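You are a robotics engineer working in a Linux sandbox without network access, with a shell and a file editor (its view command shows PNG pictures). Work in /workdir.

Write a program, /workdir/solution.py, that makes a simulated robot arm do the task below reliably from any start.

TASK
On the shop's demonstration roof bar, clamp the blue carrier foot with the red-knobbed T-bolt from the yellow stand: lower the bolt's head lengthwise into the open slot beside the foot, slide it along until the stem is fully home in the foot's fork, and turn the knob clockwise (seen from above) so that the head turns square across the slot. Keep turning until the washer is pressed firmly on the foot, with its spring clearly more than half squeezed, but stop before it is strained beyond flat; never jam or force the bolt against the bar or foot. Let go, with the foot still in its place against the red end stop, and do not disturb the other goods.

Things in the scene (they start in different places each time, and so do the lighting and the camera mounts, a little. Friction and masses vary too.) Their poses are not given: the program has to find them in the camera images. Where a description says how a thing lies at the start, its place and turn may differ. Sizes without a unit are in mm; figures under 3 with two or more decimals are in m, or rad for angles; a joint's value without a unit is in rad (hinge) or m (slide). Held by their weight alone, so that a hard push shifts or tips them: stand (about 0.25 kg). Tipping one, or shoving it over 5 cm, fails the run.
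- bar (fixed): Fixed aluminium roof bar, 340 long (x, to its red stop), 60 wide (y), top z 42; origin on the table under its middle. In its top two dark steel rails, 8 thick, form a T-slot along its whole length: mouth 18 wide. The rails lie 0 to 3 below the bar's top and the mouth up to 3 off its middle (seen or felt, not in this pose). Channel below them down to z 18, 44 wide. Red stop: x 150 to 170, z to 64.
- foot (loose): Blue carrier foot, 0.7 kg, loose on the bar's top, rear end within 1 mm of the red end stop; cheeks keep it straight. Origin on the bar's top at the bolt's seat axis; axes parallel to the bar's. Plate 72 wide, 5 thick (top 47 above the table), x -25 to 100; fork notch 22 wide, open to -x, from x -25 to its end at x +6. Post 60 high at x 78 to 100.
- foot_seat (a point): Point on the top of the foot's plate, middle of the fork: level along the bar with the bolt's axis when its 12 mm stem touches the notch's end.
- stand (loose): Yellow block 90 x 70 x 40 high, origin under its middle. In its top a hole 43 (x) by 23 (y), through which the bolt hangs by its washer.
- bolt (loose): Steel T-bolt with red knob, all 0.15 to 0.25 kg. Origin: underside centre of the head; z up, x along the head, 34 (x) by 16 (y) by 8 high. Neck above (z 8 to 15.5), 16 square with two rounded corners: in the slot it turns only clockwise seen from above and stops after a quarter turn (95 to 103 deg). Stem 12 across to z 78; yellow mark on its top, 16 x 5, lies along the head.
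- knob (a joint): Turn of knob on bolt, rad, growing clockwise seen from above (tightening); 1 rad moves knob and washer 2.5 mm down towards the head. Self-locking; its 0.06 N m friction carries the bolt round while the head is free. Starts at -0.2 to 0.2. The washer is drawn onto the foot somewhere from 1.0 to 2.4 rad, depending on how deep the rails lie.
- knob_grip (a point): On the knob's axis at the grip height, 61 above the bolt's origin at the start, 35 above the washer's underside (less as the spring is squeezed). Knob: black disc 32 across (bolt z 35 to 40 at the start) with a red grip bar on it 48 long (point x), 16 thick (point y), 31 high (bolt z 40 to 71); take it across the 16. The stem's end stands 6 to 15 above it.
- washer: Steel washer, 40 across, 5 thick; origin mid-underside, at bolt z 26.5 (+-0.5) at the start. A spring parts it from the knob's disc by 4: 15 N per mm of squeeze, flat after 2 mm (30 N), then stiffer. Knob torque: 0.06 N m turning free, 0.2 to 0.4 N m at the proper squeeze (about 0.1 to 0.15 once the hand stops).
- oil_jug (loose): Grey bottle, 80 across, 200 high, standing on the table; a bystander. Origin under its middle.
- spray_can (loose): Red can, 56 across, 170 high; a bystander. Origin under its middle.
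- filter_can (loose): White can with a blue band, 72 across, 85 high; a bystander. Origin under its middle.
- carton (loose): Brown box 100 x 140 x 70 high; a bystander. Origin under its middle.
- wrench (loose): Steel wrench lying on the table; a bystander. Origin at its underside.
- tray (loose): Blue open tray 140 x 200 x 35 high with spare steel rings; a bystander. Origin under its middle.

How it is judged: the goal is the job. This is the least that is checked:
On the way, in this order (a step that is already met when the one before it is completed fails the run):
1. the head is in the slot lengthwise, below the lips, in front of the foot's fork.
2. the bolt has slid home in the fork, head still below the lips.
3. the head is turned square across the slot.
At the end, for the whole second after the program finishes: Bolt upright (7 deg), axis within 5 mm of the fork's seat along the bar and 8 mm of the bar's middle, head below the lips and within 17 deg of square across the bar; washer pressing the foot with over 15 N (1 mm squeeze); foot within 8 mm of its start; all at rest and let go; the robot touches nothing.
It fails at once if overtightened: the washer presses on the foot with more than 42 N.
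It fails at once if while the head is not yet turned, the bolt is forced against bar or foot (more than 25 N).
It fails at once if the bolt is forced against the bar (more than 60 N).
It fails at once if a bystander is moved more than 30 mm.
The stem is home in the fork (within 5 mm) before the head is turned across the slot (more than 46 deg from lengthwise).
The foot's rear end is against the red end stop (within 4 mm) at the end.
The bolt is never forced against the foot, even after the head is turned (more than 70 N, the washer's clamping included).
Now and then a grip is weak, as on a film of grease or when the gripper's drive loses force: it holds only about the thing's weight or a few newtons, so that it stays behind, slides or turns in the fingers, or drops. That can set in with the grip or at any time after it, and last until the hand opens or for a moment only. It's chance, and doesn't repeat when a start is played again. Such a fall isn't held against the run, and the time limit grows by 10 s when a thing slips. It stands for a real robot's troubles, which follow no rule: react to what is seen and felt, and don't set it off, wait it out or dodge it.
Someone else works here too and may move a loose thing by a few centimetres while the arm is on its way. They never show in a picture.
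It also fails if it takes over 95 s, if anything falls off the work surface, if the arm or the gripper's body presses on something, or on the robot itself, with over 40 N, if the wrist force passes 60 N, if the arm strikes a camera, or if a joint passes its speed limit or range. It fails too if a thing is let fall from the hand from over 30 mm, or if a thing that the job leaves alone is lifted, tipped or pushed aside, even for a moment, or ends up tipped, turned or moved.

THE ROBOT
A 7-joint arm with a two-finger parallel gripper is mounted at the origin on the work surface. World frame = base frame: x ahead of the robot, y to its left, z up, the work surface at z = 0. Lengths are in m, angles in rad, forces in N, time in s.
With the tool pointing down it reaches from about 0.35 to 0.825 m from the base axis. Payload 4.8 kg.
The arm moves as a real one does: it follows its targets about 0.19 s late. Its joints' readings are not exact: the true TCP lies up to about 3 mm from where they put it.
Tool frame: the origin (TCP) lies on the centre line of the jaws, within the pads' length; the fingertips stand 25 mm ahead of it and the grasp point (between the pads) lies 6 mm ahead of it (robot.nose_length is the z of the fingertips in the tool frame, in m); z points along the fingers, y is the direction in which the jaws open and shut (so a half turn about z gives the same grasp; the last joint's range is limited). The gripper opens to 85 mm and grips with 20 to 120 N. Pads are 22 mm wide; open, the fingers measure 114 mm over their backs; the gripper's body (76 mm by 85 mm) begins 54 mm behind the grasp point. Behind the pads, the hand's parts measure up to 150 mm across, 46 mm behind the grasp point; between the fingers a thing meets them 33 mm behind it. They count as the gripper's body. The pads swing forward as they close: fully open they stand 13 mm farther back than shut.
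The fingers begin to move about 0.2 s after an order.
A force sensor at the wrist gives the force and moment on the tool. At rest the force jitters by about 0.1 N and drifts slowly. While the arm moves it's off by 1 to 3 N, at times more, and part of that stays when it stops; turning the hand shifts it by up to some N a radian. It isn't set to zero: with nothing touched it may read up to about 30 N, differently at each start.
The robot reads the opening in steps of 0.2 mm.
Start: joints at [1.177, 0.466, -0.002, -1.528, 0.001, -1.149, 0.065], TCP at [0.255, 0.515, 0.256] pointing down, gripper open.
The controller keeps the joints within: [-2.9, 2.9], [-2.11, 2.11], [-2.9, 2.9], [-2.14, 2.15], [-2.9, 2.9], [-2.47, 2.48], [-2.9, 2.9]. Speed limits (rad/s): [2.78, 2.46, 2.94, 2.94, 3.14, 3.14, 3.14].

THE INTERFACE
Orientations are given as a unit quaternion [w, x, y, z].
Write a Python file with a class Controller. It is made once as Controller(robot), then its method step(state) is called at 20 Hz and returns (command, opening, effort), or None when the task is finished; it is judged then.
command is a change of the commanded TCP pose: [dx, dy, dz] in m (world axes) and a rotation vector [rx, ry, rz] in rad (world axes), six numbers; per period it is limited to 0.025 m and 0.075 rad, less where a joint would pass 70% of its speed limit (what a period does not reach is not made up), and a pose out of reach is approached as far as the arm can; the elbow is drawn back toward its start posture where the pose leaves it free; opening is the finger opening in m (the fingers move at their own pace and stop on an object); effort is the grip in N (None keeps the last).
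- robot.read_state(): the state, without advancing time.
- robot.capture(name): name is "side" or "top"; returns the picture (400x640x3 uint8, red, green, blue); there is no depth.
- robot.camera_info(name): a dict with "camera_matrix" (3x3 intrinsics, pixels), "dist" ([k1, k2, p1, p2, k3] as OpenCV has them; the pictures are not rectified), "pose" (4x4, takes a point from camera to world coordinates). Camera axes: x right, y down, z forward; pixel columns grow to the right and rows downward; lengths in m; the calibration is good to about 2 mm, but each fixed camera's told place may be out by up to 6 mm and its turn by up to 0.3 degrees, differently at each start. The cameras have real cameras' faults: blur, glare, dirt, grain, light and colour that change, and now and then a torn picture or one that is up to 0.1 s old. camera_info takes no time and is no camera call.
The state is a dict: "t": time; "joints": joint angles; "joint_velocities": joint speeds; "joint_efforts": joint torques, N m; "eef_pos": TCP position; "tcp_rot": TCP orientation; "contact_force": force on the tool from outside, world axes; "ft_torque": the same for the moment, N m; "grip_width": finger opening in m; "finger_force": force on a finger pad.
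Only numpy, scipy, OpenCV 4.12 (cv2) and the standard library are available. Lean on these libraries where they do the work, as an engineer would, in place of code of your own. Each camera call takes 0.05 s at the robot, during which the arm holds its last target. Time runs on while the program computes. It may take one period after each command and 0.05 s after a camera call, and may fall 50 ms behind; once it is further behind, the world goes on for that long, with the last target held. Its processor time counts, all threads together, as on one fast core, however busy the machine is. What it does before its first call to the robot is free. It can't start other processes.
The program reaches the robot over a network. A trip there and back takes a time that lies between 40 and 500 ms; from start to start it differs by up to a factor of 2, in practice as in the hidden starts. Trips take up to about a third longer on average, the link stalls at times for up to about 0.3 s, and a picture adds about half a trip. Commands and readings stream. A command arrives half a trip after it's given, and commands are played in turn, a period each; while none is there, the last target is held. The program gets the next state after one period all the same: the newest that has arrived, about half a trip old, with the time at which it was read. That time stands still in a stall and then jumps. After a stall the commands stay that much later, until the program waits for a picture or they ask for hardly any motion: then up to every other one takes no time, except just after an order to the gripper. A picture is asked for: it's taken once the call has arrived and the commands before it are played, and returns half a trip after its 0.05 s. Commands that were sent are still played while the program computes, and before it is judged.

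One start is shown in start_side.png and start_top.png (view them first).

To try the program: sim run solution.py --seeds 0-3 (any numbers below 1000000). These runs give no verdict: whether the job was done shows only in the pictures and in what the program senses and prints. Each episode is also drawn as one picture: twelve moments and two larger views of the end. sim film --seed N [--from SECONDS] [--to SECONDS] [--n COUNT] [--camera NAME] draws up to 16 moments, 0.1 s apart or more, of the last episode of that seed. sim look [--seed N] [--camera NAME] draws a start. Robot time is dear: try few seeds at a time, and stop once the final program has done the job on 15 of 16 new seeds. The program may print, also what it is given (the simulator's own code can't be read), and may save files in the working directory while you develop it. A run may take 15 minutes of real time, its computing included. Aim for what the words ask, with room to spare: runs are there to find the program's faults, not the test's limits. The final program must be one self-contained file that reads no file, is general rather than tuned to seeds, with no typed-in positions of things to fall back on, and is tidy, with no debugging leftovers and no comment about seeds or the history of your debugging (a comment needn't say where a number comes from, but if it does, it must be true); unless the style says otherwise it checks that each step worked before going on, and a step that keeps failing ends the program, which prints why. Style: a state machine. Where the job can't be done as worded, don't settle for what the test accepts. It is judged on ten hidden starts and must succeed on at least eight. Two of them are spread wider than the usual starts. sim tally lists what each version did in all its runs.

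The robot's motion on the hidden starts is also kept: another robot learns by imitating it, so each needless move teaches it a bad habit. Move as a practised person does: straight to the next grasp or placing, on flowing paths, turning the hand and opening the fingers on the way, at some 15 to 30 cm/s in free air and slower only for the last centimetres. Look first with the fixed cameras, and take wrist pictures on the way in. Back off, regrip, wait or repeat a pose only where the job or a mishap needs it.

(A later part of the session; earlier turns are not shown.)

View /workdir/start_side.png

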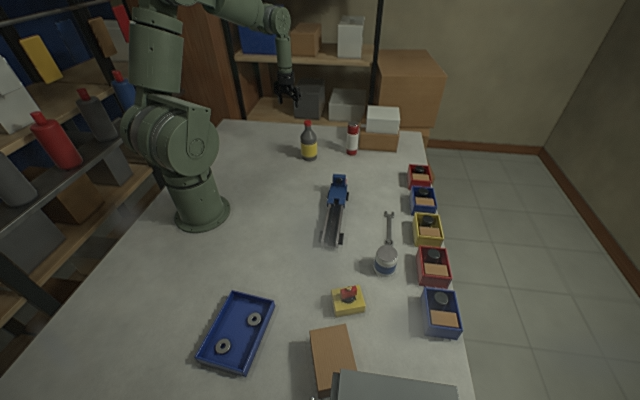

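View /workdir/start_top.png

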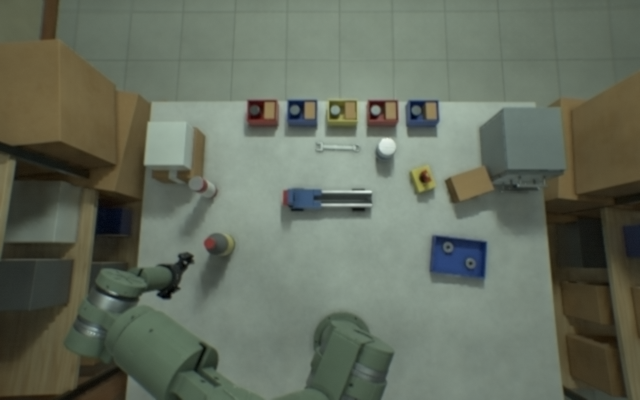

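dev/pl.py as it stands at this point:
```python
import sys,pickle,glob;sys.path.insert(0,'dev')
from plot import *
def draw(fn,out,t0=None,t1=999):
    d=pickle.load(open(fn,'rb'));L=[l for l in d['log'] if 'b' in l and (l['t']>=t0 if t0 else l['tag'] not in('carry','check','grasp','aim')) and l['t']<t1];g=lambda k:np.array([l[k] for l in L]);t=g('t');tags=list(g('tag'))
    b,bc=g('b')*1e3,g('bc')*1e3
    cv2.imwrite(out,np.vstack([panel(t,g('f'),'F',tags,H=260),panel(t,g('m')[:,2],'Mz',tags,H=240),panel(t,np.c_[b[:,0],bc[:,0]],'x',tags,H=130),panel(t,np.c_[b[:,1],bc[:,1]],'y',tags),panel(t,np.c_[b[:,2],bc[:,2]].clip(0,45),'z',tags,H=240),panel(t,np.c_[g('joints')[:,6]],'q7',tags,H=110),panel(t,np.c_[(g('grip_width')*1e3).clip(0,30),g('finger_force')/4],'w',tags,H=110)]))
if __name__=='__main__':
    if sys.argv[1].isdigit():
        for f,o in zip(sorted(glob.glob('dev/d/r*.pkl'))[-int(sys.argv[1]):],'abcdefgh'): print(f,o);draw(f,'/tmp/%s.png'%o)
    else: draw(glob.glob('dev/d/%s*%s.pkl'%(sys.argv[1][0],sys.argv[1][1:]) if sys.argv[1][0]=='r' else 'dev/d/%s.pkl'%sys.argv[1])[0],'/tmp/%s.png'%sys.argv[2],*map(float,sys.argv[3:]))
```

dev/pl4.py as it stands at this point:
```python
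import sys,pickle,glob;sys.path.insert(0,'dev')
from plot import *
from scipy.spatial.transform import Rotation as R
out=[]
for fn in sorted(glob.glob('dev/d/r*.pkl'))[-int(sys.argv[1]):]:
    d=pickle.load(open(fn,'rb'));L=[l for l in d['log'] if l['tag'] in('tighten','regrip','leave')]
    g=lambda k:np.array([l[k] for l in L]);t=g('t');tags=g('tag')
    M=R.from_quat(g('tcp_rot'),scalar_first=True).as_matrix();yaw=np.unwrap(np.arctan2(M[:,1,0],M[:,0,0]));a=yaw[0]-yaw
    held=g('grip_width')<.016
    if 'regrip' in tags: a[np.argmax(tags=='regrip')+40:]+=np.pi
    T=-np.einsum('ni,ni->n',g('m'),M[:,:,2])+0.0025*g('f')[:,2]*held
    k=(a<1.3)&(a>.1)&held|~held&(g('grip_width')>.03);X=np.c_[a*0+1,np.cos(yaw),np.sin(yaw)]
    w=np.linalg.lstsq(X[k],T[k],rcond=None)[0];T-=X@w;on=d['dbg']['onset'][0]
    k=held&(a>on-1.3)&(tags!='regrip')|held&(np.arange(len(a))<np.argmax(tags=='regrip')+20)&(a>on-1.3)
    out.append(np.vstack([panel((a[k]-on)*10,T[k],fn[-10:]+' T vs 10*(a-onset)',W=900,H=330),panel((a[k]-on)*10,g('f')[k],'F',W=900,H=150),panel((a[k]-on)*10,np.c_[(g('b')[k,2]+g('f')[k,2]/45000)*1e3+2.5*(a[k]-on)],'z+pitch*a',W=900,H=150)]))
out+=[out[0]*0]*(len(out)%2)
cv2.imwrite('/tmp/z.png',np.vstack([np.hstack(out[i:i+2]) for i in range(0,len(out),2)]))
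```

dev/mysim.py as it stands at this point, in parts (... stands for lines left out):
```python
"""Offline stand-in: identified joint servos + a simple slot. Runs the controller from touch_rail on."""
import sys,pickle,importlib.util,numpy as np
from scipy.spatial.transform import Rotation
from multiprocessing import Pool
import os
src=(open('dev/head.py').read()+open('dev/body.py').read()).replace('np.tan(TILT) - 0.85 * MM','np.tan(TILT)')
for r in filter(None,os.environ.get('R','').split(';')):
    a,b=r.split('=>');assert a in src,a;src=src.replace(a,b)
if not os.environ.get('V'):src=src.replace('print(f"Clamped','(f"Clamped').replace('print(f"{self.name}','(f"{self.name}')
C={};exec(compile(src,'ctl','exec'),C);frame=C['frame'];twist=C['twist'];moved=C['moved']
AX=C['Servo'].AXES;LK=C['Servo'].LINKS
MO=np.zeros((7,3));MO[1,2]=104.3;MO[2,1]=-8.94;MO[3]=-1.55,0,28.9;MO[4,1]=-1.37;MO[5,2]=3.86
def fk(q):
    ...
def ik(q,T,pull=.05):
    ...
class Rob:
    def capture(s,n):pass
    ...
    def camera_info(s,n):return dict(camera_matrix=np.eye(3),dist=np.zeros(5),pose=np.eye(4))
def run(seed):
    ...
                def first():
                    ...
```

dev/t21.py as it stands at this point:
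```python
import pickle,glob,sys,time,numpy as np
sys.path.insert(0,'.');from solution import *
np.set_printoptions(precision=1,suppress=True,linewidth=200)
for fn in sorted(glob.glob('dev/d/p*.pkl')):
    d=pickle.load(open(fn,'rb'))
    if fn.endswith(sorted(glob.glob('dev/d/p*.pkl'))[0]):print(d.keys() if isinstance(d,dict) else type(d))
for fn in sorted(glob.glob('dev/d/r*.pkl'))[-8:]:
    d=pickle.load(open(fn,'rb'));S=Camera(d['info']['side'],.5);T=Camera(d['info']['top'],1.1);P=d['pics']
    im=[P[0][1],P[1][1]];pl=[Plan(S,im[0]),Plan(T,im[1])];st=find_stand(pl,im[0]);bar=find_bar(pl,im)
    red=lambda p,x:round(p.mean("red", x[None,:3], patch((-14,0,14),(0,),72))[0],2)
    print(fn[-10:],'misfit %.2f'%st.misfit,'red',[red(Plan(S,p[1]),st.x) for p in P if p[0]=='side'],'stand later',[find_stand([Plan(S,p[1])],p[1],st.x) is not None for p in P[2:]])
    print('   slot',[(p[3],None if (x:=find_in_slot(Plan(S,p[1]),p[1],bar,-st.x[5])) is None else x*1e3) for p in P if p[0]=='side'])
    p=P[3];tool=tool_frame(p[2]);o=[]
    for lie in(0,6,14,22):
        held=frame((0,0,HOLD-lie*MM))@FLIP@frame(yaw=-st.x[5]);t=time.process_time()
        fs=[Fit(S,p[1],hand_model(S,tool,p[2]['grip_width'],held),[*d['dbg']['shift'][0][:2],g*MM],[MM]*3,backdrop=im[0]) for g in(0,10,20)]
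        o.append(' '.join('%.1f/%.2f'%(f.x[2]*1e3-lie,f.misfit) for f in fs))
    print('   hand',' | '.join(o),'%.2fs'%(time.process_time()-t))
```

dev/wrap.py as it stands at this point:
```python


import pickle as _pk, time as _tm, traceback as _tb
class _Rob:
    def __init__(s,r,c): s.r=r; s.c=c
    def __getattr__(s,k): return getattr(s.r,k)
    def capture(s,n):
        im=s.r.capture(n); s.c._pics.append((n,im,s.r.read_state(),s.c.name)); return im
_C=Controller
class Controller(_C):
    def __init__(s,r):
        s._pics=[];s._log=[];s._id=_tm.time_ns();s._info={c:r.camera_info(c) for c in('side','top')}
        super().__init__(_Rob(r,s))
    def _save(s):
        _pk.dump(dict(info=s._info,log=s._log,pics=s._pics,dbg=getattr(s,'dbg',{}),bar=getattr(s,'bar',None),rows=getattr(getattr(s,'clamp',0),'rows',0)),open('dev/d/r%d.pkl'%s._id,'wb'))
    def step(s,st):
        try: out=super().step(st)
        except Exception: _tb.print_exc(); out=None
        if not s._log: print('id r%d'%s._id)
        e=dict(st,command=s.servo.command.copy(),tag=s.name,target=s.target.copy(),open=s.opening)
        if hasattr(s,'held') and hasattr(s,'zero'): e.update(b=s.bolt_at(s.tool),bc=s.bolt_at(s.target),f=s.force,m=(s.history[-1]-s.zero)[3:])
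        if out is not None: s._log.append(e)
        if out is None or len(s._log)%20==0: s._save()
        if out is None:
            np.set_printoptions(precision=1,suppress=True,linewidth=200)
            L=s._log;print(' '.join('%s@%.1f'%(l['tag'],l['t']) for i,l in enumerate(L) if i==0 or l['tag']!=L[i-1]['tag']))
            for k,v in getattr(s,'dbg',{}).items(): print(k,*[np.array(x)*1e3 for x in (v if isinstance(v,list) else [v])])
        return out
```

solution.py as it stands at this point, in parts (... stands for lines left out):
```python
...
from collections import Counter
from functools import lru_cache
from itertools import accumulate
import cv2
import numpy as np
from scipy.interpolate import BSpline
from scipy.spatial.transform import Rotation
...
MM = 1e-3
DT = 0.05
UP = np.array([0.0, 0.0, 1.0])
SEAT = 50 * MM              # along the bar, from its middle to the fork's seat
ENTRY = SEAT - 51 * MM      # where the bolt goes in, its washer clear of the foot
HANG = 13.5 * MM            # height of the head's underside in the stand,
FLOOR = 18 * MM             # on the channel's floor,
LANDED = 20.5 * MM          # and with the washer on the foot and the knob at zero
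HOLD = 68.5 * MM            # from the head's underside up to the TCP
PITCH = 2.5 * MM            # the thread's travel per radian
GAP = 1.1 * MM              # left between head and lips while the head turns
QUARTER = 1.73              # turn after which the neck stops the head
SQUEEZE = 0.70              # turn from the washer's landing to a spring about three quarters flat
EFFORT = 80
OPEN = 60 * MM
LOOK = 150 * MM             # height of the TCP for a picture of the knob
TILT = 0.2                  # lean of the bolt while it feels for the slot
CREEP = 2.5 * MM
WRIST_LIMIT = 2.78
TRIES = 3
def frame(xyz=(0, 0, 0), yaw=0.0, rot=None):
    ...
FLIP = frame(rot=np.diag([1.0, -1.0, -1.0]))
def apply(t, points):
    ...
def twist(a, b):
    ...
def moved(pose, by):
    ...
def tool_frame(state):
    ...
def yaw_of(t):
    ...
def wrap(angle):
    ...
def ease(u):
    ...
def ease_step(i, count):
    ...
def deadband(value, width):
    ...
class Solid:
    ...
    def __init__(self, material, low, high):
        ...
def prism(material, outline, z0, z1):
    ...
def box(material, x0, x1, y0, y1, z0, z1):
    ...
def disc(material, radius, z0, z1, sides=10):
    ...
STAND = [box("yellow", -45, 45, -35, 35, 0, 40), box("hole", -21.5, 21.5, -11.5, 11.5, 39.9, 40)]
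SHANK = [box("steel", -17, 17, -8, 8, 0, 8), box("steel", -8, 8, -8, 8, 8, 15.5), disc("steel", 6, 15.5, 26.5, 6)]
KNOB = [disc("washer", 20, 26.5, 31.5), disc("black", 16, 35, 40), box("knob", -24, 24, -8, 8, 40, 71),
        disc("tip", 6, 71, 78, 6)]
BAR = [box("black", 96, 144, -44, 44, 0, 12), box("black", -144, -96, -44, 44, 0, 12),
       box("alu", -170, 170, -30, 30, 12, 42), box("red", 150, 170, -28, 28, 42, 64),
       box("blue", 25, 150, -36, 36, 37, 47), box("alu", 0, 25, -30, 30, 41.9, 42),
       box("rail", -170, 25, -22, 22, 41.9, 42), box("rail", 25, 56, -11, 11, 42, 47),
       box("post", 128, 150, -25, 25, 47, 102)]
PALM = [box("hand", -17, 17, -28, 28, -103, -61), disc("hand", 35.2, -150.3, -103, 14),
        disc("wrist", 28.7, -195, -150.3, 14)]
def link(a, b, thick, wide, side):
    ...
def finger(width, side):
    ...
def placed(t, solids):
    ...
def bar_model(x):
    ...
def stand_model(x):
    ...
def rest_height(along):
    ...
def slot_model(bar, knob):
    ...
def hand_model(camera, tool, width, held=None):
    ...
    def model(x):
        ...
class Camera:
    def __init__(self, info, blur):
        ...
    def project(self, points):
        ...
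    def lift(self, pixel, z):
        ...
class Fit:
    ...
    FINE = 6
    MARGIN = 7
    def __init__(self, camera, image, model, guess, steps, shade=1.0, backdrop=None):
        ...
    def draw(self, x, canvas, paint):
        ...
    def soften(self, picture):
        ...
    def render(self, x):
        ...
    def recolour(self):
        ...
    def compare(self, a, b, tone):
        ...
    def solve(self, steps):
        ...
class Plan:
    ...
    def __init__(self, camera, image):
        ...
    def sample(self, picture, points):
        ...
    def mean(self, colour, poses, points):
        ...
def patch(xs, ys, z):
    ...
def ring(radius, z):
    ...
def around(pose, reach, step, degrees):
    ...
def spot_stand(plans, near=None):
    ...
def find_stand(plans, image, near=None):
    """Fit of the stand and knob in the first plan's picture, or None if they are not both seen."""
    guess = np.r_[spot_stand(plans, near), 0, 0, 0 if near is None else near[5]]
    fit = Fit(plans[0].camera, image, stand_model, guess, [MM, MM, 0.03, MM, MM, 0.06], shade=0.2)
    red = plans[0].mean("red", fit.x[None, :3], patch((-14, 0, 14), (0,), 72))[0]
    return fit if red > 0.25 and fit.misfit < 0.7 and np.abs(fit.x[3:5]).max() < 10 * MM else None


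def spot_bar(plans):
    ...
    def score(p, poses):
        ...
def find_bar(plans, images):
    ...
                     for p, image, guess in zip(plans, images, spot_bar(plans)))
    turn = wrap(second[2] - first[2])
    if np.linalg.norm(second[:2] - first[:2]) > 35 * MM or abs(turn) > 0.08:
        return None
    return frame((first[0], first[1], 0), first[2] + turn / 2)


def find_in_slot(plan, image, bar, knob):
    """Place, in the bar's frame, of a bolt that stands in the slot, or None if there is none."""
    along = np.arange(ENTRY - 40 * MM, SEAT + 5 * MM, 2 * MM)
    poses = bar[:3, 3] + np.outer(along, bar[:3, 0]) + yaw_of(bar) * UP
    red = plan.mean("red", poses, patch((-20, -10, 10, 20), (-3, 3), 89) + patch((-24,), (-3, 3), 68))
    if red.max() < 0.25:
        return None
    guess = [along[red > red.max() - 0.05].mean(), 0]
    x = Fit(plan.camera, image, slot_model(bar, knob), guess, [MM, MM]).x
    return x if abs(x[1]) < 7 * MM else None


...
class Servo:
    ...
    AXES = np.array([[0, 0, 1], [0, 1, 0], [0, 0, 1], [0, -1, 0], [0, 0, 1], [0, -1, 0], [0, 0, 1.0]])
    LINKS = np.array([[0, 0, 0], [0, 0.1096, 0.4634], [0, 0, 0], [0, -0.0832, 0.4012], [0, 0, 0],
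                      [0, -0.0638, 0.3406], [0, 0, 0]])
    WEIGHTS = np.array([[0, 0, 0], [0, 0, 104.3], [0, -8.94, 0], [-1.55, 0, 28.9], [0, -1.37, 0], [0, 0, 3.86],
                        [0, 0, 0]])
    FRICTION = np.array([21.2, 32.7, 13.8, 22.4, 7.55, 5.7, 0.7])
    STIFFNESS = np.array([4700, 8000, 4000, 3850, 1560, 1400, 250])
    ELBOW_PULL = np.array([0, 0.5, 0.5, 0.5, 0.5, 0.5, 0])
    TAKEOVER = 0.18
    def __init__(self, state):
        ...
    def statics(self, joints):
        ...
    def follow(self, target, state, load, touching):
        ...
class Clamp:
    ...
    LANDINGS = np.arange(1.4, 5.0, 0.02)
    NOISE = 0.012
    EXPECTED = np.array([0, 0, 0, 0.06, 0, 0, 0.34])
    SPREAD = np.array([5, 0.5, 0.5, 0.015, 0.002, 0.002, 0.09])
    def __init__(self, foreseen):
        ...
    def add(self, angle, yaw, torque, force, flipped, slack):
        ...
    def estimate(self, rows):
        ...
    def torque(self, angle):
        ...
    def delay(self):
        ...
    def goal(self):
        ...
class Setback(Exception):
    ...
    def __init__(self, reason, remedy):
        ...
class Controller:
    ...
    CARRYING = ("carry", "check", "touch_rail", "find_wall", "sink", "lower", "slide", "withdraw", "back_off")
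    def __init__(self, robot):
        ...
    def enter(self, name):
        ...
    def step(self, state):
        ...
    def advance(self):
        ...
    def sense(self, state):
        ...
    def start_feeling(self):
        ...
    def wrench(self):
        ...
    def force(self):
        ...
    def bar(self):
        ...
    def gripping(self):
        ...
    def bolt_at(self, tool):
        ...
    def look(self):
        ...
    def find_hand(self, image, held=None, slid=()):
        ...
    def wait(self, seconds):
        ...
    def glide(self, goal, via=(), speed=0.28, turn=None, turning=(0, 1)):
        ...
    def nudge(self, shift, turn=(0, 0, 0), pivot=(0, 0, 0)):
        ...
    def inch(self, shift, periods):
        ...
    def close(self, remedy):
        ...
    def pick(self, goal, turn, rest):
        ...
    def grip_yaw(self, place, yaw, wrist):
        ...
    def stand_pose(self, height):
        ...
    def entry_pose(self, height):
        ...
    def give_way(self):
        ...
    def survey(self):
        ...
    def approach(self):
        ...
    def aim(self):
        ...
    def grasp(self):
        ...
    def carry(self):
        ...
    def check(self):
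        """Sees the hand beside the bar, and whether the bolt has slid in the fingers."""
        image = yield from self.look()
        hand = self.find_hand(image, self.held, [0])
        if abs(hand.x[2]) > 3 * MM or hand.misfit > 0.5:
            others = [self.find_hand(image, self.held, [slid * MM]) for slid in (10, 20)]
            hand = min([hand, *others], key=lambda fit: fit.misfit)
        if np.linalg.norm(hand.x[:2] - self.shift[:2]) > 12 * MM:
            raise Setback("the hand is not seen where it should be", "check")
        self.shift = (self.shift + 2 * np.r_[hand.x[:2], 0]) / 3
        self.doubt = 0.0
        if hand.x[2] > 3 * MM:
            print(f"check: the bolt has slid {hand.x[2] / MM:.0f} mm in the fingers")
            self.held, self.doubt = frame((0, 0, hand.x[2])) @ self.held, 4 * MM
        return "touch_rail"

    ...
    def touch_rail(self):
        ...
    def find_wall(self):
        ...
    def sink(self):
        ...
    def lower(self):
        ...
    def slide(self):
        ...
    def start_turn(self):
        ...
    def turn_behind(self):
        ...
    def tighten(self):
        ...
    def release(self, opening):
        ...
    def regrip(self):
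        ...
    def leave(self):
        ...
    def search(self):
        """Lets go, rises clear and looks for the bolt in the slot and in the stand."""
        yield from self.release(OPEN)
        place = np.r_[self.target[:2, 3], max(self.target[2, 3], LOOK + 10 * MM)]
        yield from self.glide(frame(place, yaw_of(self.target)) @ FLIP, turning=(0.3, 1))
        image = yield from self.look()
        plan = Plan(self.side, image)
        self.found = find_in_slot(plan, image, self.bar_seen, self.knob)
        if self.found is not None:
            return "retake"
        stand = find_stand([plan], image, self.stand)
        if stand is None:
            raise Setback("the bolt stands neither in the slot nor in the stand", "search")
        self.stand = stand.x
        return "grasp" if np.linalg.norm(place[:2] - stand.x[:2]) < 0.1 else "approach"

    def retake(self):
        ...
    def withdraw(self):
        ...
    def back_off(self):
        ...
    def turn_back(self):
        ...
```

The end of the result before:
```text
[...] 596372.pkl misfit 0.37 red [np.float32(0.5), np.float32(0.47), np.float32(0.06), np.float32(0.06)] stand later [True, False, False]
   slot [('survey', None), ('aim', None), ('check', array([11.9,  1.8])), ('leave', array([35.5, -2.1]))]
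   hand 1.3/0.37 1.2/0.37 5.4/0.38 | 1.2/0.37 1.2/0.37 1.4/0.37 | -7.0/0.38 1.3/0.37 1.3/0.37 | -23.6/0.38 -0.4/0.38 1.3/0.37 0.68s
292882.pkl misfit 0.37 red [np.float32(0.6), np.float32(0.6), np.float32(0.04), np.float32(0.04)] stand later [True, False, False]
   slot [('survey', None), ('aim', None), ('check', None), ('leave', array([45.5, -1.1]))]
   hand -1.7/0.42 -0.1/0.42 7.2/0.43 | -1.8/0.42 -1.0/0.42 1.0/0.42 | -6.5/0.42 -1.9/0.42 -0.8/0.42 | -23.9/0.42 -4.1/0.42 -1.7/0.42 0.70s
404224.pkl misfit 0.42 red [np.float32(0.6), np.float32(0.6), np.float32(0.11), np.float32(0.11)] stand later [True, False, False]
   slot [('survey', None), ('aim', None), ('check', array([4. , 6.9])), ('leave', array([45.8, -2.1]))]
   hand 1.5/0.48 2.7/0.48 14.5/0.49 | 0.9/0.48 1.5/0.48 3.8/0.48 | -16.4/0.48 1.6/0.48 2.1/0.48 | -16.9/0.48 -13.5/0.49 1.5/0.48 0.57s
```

```bash
cd /workdir; export OMP_NUM_THREADS=1; python3 - <<'E'
s=open('dev/head.py').read()
s=s.replace('''def find_in_slot(''','''def spot_slide(plan, bolt):
    """Roughly how far the red of the knob lies below where a pose of the bolt puts it."""
    end = 24 * np.sign((plan.camera.pose[:3, 3] - bolt[:3, 3]) @ bolt[:3, 0])
    heights = np.array([46, 52, 58, 64, 70, 33, 27])
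    slides = np.arange(-4, 28)
    points = np.stack(np.broadcast_arrays(end, np.array([-3, 3])[:, None, None], heights - slides[:, None]), -1) * MM
    red = plan.sample(plan.maps["red"], apply(bolt, points)).clip(0, 0.6).mean(0)
    score = red[:, :5].mean(1) - red[:, 5:].mean(1)
    return slides[score > score.max() - 0.03].mean() * MM


def find_in_slot(''')
open('dev/head.py','w').write(s)
s=open('dev/body.py').read()
a=s.index("        hand = self.find_hand(image, self.held, [0])");b=s.index("        if np.linalg.norm(hand.x[:2] - self.shift[:2])")
s=s[:a]+"""        slid = spot_slide(Plan(self.side, image), frame(self.shift) @ self.tool @ self.held)
        hand = self.find_hand(image, self.held, [slid])
"""+s[b:]
s=s.replace("if hand.x[2] > 3 * MM:","if hand.x[2] > 4 * MM:")
open('dev/body.py','w').write(s)
s=open('dev/t21.py').read()
s=s.replace("for g in(0,10,20)]","for g in[G]]").replace(";t=time.process_time()",";t=time.process_time();G=spot_slide(Plan(S,p[1]),frame(d['dbg']['shift'][0])@tool@held)*1e3").replace("'%.1f/%.2f'%(f.x[2]*1e3-lie,f.misfit)","'%.1f>%.1f'%(G-lie,f.x[2]*1e3-lie)").replace("[-8:]","[-12:]")
open('dev/t21.py','w').write(s)
E
cat dev/head.py dev/body.py > solution.py; python3 dev/t21.py | grep hand
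cat > dev/t22.py <<'E'
import pickle,glob,sys,numpy as np
sys.path.insert(0,'.');from solution import *
for fn in sorted(glob.glob('dev/d/p*.pkl')):
    d=pickle.load(open(fn,'rb'));S=Camera(d['info']['side'],.5);T=Camera(d['info']['top'],1.1)
    im=[d['img'][k] for k in('side','top')];im=[i if np.ndim(i)==3 else i[0] for i in im];pl=[Plan(S,im[0]),Plan(T,im[1])];st=find_stand(pl,im[0]);bar=find_bar(pl,im)
    print(fn[-8:],st and (round(st.misfit,2),pl[0].mean("red", st.x[None,:3], patch((-14,0,14),(0,),72)),(st.x[3:5]*1e3).round(1)),bar is not None and bar[:2,3].round(3),find_in_slot(pl[0],im[0],bar,0))
E
python3 dev/t22.py
```

```text
   hand 6.5>-1.0 | 6.5>-1.0 | 6.5>-1.0 | 4.0>-1.1 0.15s
   hand 6.0>3.8 | 6.0>3.8 | 6.0>3.8 | 2.0>1.2 0.29s
   hand -0.5>-1.5 | -1.0>-1.6 | -1.0>-1.6 | -1.0>-1.6 0.30s
   hand 5.7>-1.0 | 5.7>-1.0 | 5.7>-1.0 | 2.8>-1.1 0.34s
   hand 5.5>1.4 | 5.5>1.4 | 5.5>1.4 | 4.5>1.5 0.32s
   hand 10.0>1.0 | 10.0>1.0 | 9.5>1.0 | 3.0>1.1 0.32s
   hand 5.0>0.7 | 5.0>0.7 | 5.0>0.7 | 4.0>0.8 0.36s
   hand 4.5>-2.0 | 4.5>-2.0 | 4.5>-2.0 | 3.5>-2.0 0.34s
   hand 4.5>1.0 | 4.5>1.0 | 4.5>1.0 | 4.0>1.0 0.35s
   hand 4.6>1.2 | 4.6>1.2 | 4.6>1.2 | 2.5>1.2 0.29s
   hand 5.0>-1.0 | 5.0>-1.0 | 5.0>-1.0 | 3.5>-0.8 0.22s
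   hand 10.5>2.4 | 10.5>2.4 | 10.0>2.7 | 3.5>1.6 0.11s
Traceback (most recent call last):
  File "/workdir/dev/t22.py", line 5, in <module>
    im=[d['img'][k] for k in('side','top')];im=[i if np.ndim(i)==3 else i[0] for i in im];pl=[Plan(S,im[0]),Plan(T,im[1])];st=find_stand(pl,im[0]);bar=find_bar(pl,im)
        ~~~~~~~~^^^
TypeError: list indices must be integers or slices, not str
```

```bash
cd /workdir; export OMP_NUM_THREADS=1; sed -i "s/im=\[d\['img'\]\[k\] for k in('side','top')\];im=.*for i in im\];/im=[x[1] if isinstance(x,tuple) else x for x in d['img']];im=[[x for x in im][k] for k in(0,1)];/" dev/t22.py; python3 -c "
import pickle,glob;d=pickle.load(open(glob.glob('dev/d/p*.pkl')[0],'rb'));print([(type(x),len(x)) for x in d['img']])"; python3 dev/t22.py
sed -i 's/np.arange(-4, 28)/np.arange(-4, 32)/' dev/head.py; sed -i 's/if hand.x\[2\] > 4 \* MM/if hand.x[2] > 4.5 * MM/' dev/body.py
cat > dev/wrap.py <<'E'


import pickle as _pk, time as _tm, traceback as _tb
class _Rob:
    def __init__(s,r,c): s.r=r; s.c=c
    def __getattr__(s,k): return getattr(s.r,k)
    def capture(s,n):
        im=s.r.capture(n); s.c._pics.append((n,im,s.r.read_state(),s.c.name)); return im
_C=Controller
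class Controller(_C):
    def __init__(s,r):
        s._pics=[];s._log=[];s._id=_tm.time_ns();s._info={c:r.camera_info(c) for c in('side','top')}
        super().__init__(_Rob(r,s))
    def _save(s):
        c=getattr(s,'clamp',0);s.dbg={k:getattr(s,k) for k in('shift','bias','touch','middle','lips','play','level','home','knob','found') if getattr(s,k,None) is not None}
        if c:s.dbg['onset']=np.array([c.landing,c.foreseen,c.slope,c.delay() if c.lifts else 0])
        _pk.dump(dict(info=s._info,log=s._log,pics=s._pics,dbg=s.dbg,bar=getattr(s,'bar_seen',None),rows=getattr(c,'rows',0)),open('dev/d/r%d.pkl'%s._id,'wb'))
    def fault(s,out): return out
    def step(s,st):
        try: out=s.fault(super().step(st))
        except Exception: _tb.print_exc(); out=None
        if not s._log: print('id r%d'%s._id)
        e=dict(st,command=s.servo.command.copy(),tag=s.name,target=s.target.copy(),open=s.opening)
        if hasattr(s,'held'): e.update(b=s.bolt_at(s.tool),bc=s.bolt_at(s.target),f=s.force,m=s.wrench[3:])
        if out is not None: s._log.append(e)
        if out is None or len(s._log)%20==0: s._save()
        if out is None:
            np.set_printoptions(precision=1,suppress=True,linewidth=200)
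            L=s._log;print(' '.join('%s@%.1f'%(l['tag'],l['t']) for i,l in enumerate(L) if i==0 or l['tag']!=L[i-1]['tag']))
            print(*['%s=%s'%(k,(np.array(v)*1e3).round(1)) for k,v in s.dbg.items()])
            pk={}
            for l in L:
                if 'f' in l and l['tag'] not in('carry','check','grasp'):pk[l['tag']]=max(pk.get(l['tag'],0),round(np.linalg.norm(l['f'])))
            print(pk)
        return out
E
cat dev/head.py dev/body.py > solution.py; cat solution.py dev/wrap.py > dev/run.py
```

```text
[(<class 'tuple'>, 2), (<class 'tuple'>, 2), (<class 'tuple'>, 2), (<class 'tuple'>, 2)]
4227.pkl (np.float32(0.39), array([0.6], dtype=float32), array([ 2.2, -0.3])) [0.586 0.02 ] None
6492.pkl (np.float32(0.36), array([0.6], dtype=float32), array([ 1.1, -0.9])) [0.561 0.053] None
6226.pkl (np.float32(0.32), array([0.6], dtype=float32), array([ 1.4, -0.9])) [0.485 0.108] None
9215.pkl (np.float32(0.42), array([0.6], dtype=float32), array([ 2.8, -1.5])) [0.623 0.097] None
8640.pkl (np.float32(0.38), array([0.6], dtype=float32), array([ 0.4, -1.4])) [0.531 0.11 ] None
8092.pkl (np.float32(0.37), array([0.6], dtype=float32), array([-1.7,  0.3])) [0.689 0.022] None
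1365.pkl (np.float32(0.37), array([0.6], dtype=float32), array([ 0.2, -0.3])) [0.496 0.118] None
6902.pkl (np.float32(0.37), array([0.49033165], dtype=float32), array([-1. , -1.3])) [0.569 0.207] None
2879.pkl (np.float32(0.33), array([0.5673287], dtype=float32), array([ 0.7, -1.9])) [0.56  0.206] None
2276.pkl (np.float32(0.37), array([0.5035671], dtype=float32), array([ 0.7, -1.1])) [0.571 0.122] None
9258.pkl (np.float32(0.4), array([0.31245288], dtype=float32), array([-1.9, -0.7])) [0.636 0.11 ] None
8142.pkl (np.float32(0.34), array([0.54565704], dtype=float32), array([-0.3, -0.8])) [0.674 0.02 ] None
```

```bash
cd /workdir; export OMP_NUM_THREADS=1; python3 - <<'E'
s=open('dev/head.py').read()
s=s.replace('''    red = plans[0].mean("red", fit.x[None, :3], patch((-14, 0, 14), (0,), 72))[0]
    return fit if red > 0.25 and fit.misfit < 0.7 and np.abs(fit.x[3:5]).max() < 10 * MM else None
''','''    return fit.x if fit.misfit < 0.7 and np.abs(fit.x[3:5]).max() < 10 * MM else None
''').replace('"""Fit of the stand and knob in the first plan\'s picture, or None if they are not both seen."""','"""Pose of the stand and of the knob on it in the first plan\'s picture, or None if it does not fit."""')
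s=s.replace("if red.max() < 0.25:","if red.max() < 0.2:")
open('dev/head.py','w').write(s)
s=open('dev/body.py').read()
s=s.replace("stand.x","stand").replace('''        if stand is None:
            raise Setback("the bolt stands''','''        if stand is None or plan.mean("red", stand[None, :3], patch((-14, 0, 14), (0,), 72))[0] < 0.2:
            raise Setback("the bolt stands''')
open('dev/body.py','w').write(s)
E
cat > dev/mk <<'E'
cd /workdir; cat dev/head.py dev/body.py > solution.py; cat solution.py dev/wrap.py > dev/run.py
E
sh dev/mk; sim run dev/run.py --seeds 100-103; python3 dev/pl.py 4; python3 dev/pl4.py 4
```

```text
seed 100: ran (32.65 s, 0.64 s of it while the program computed)
  peaks (forces smoothed over 0.04 s; joint_speed as a share of its limit): {'wrist_N': 17.47, 'joint_speed': 0.28}
  printed:
    id r1799225048544042046
    Clamped +0.2 mm from where the seat was seen. The washer landed after 3.25 rad (foreseen 3.10); the turn ended after 3.95 rad at 0.27 N m.
    survey@0.0 approach@0.6 aim@4.1 grasp@5.0 carry@7.3 check@9.8 touch_rail@10.3 find_wall@13.5 sink@15.7 lower@17.6 slide@19.8 tighten@23.8 leave@29.5
    shift=[ -2.9 -11.9   0. ] bias=[-0.5  0.2 -0.6] touch=[-0.5 -8.  40.6] middle=-1.7 lips=24.2 play=3.4 level=22.5 home=50.2 knob=121.2 onset=[3254.3 3101.6  298.7    0. ]
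    {'touch_rail': 2, 'find_wall': 8, 'sink': 15, 'lower': 11, 'slide': 4, 'tighten': 16, 'leave': 9}
seed 101: ran (33.53 s, 0.66 s of it while the program computed)
  peaks (forces smoothed over 0.04 s; joint_speed as a share of its limit): {'wrist_N': 25.1, 'joint_speed': 0.29}
  printed:
    id r1799225048524913848
    Clamped +4.2 mm from where the seat was seen. The washer landed after 3.01 rad (foreseen 3.28); the turn ended after 3.70 rad at 0.23 N m.
    survey@0.0 approach@0.8 aim@4.2 grasp@5.0 carry@7.4 check@9.5 touch_rail@10.3 find_wall@13.6 sink@16.8 lower@17.9 slide@20.1 tighten@24.9 leave@30.3
    shift=[ -2.2 -11.9   0. ] bias=[-0.4  0.2 -0.7] touch=[-0.6 -8.1 41.1] middle=2.8 lips=23.9 play=3.9 level=21.9 home=54.2 knob=-200.0 onset=[3012.7 3283.4  246.9    0. ]
    {'touch_rail': 3, 'find_wall': 12, 'sink': 9, 'lower': 8, 'slide': 4, 'tighten': 26, 'leave': 10}
seed 102: ran (34.83 s, 0.68 s of it while the program computed)
  peaks (forces smoothed over 0.04 s; joint_speed as a share of its limit): {'wrist_N': 25.4, 'joint_speed': 0.48}
  printed:
    id r1799225048391806077
    Clamped +3.2 mm from where the seat was seen. The washer landed after 3.69 rad (foreseen 3.49); the turn ended after 4.33 rad at 0.23 N m.
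    survey@0.0 approach@0.7 aim@4.7 grasp@5.5 carry@8.1 check@10.6 touch_rail@11.1 find_wall@14.2 sink@17.0 lower@18.6 slide@20.7 tighten@25.4 leave@31.6
    shift=[  1.2 -12.1   0. ] bias=[ 0.6 -1.6 -1. ] touch=[-1.  -6.7 41.5] middle=-0.4 lips=25.2 play=4.4 level=23.0 home=53.2 knob=132.4 onset=[3687.3 3490.9  269.6    0. ]
    {'touch_rail': 2, 'find_wall': 16, 'sink': 10, 'lower': 18, 'slide': 14, 'tighten': 24, 'leave': 17}
seed 103: ran (33.68 s, 0.65 s of it while the program computed)
  peaks (forces smoothed over 0.04 s; joint_speed as a share of its limit): {'wrist_N': 19.59, 'joint_speed': 0.37}
  printed:
    id r1799225048344253208
    Clamped +0.8 mm from where the seat was seen. The washer landed after 3.16 rad (foreseen 3.34); the turn ended after 3.85 rad at 0.28 N m.
    survey@0.0 approach@0.7 aim@3.7 grasp@4.2 carry@7.0 check@10.4 touch_rail@11.2 find_wall@14.8 sink@16.8 lower@18.4 slide@20.6 tighten@24.9 leave@30.4
    shift=[-10.3   7.6   0. ] bias=[-0.4  0.3 -0.7] touch=[-0.6 -8.2 40.3] middle=-2.8 lips=24.2 play=4.0 level=22.2 home=50.8 knob=-114.6 onset=[3156.9 3340.4  319.6    0. ]
    {'touch_rail': 3, 'find_wall': 12, 'sink': 12, 'lower': 9, 'slide': 4, 'tighten': 19, 'leave': 14}
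seed 100 drawn, picture: /workdir/pics/film_46_100.png
seed 101 drawn, picture: /workdir/pics/film_46_101.png
seed 102 drawn, picture: /workdir/pics/film_46_102.png
seed 103 drawn, picture: /workdir/pics/film_46_103.png
4 run
dev/d/r1799225048344253208.pkl a
dev/d/r1799225048391806077.pkl b
dev/d/r1799225048524913848.pkl c
dev/d/r1799225048544042046.pkl d
```

View /tmp/b.png

View /tmp/z.png

View /workdir/pics/film_46_102.png

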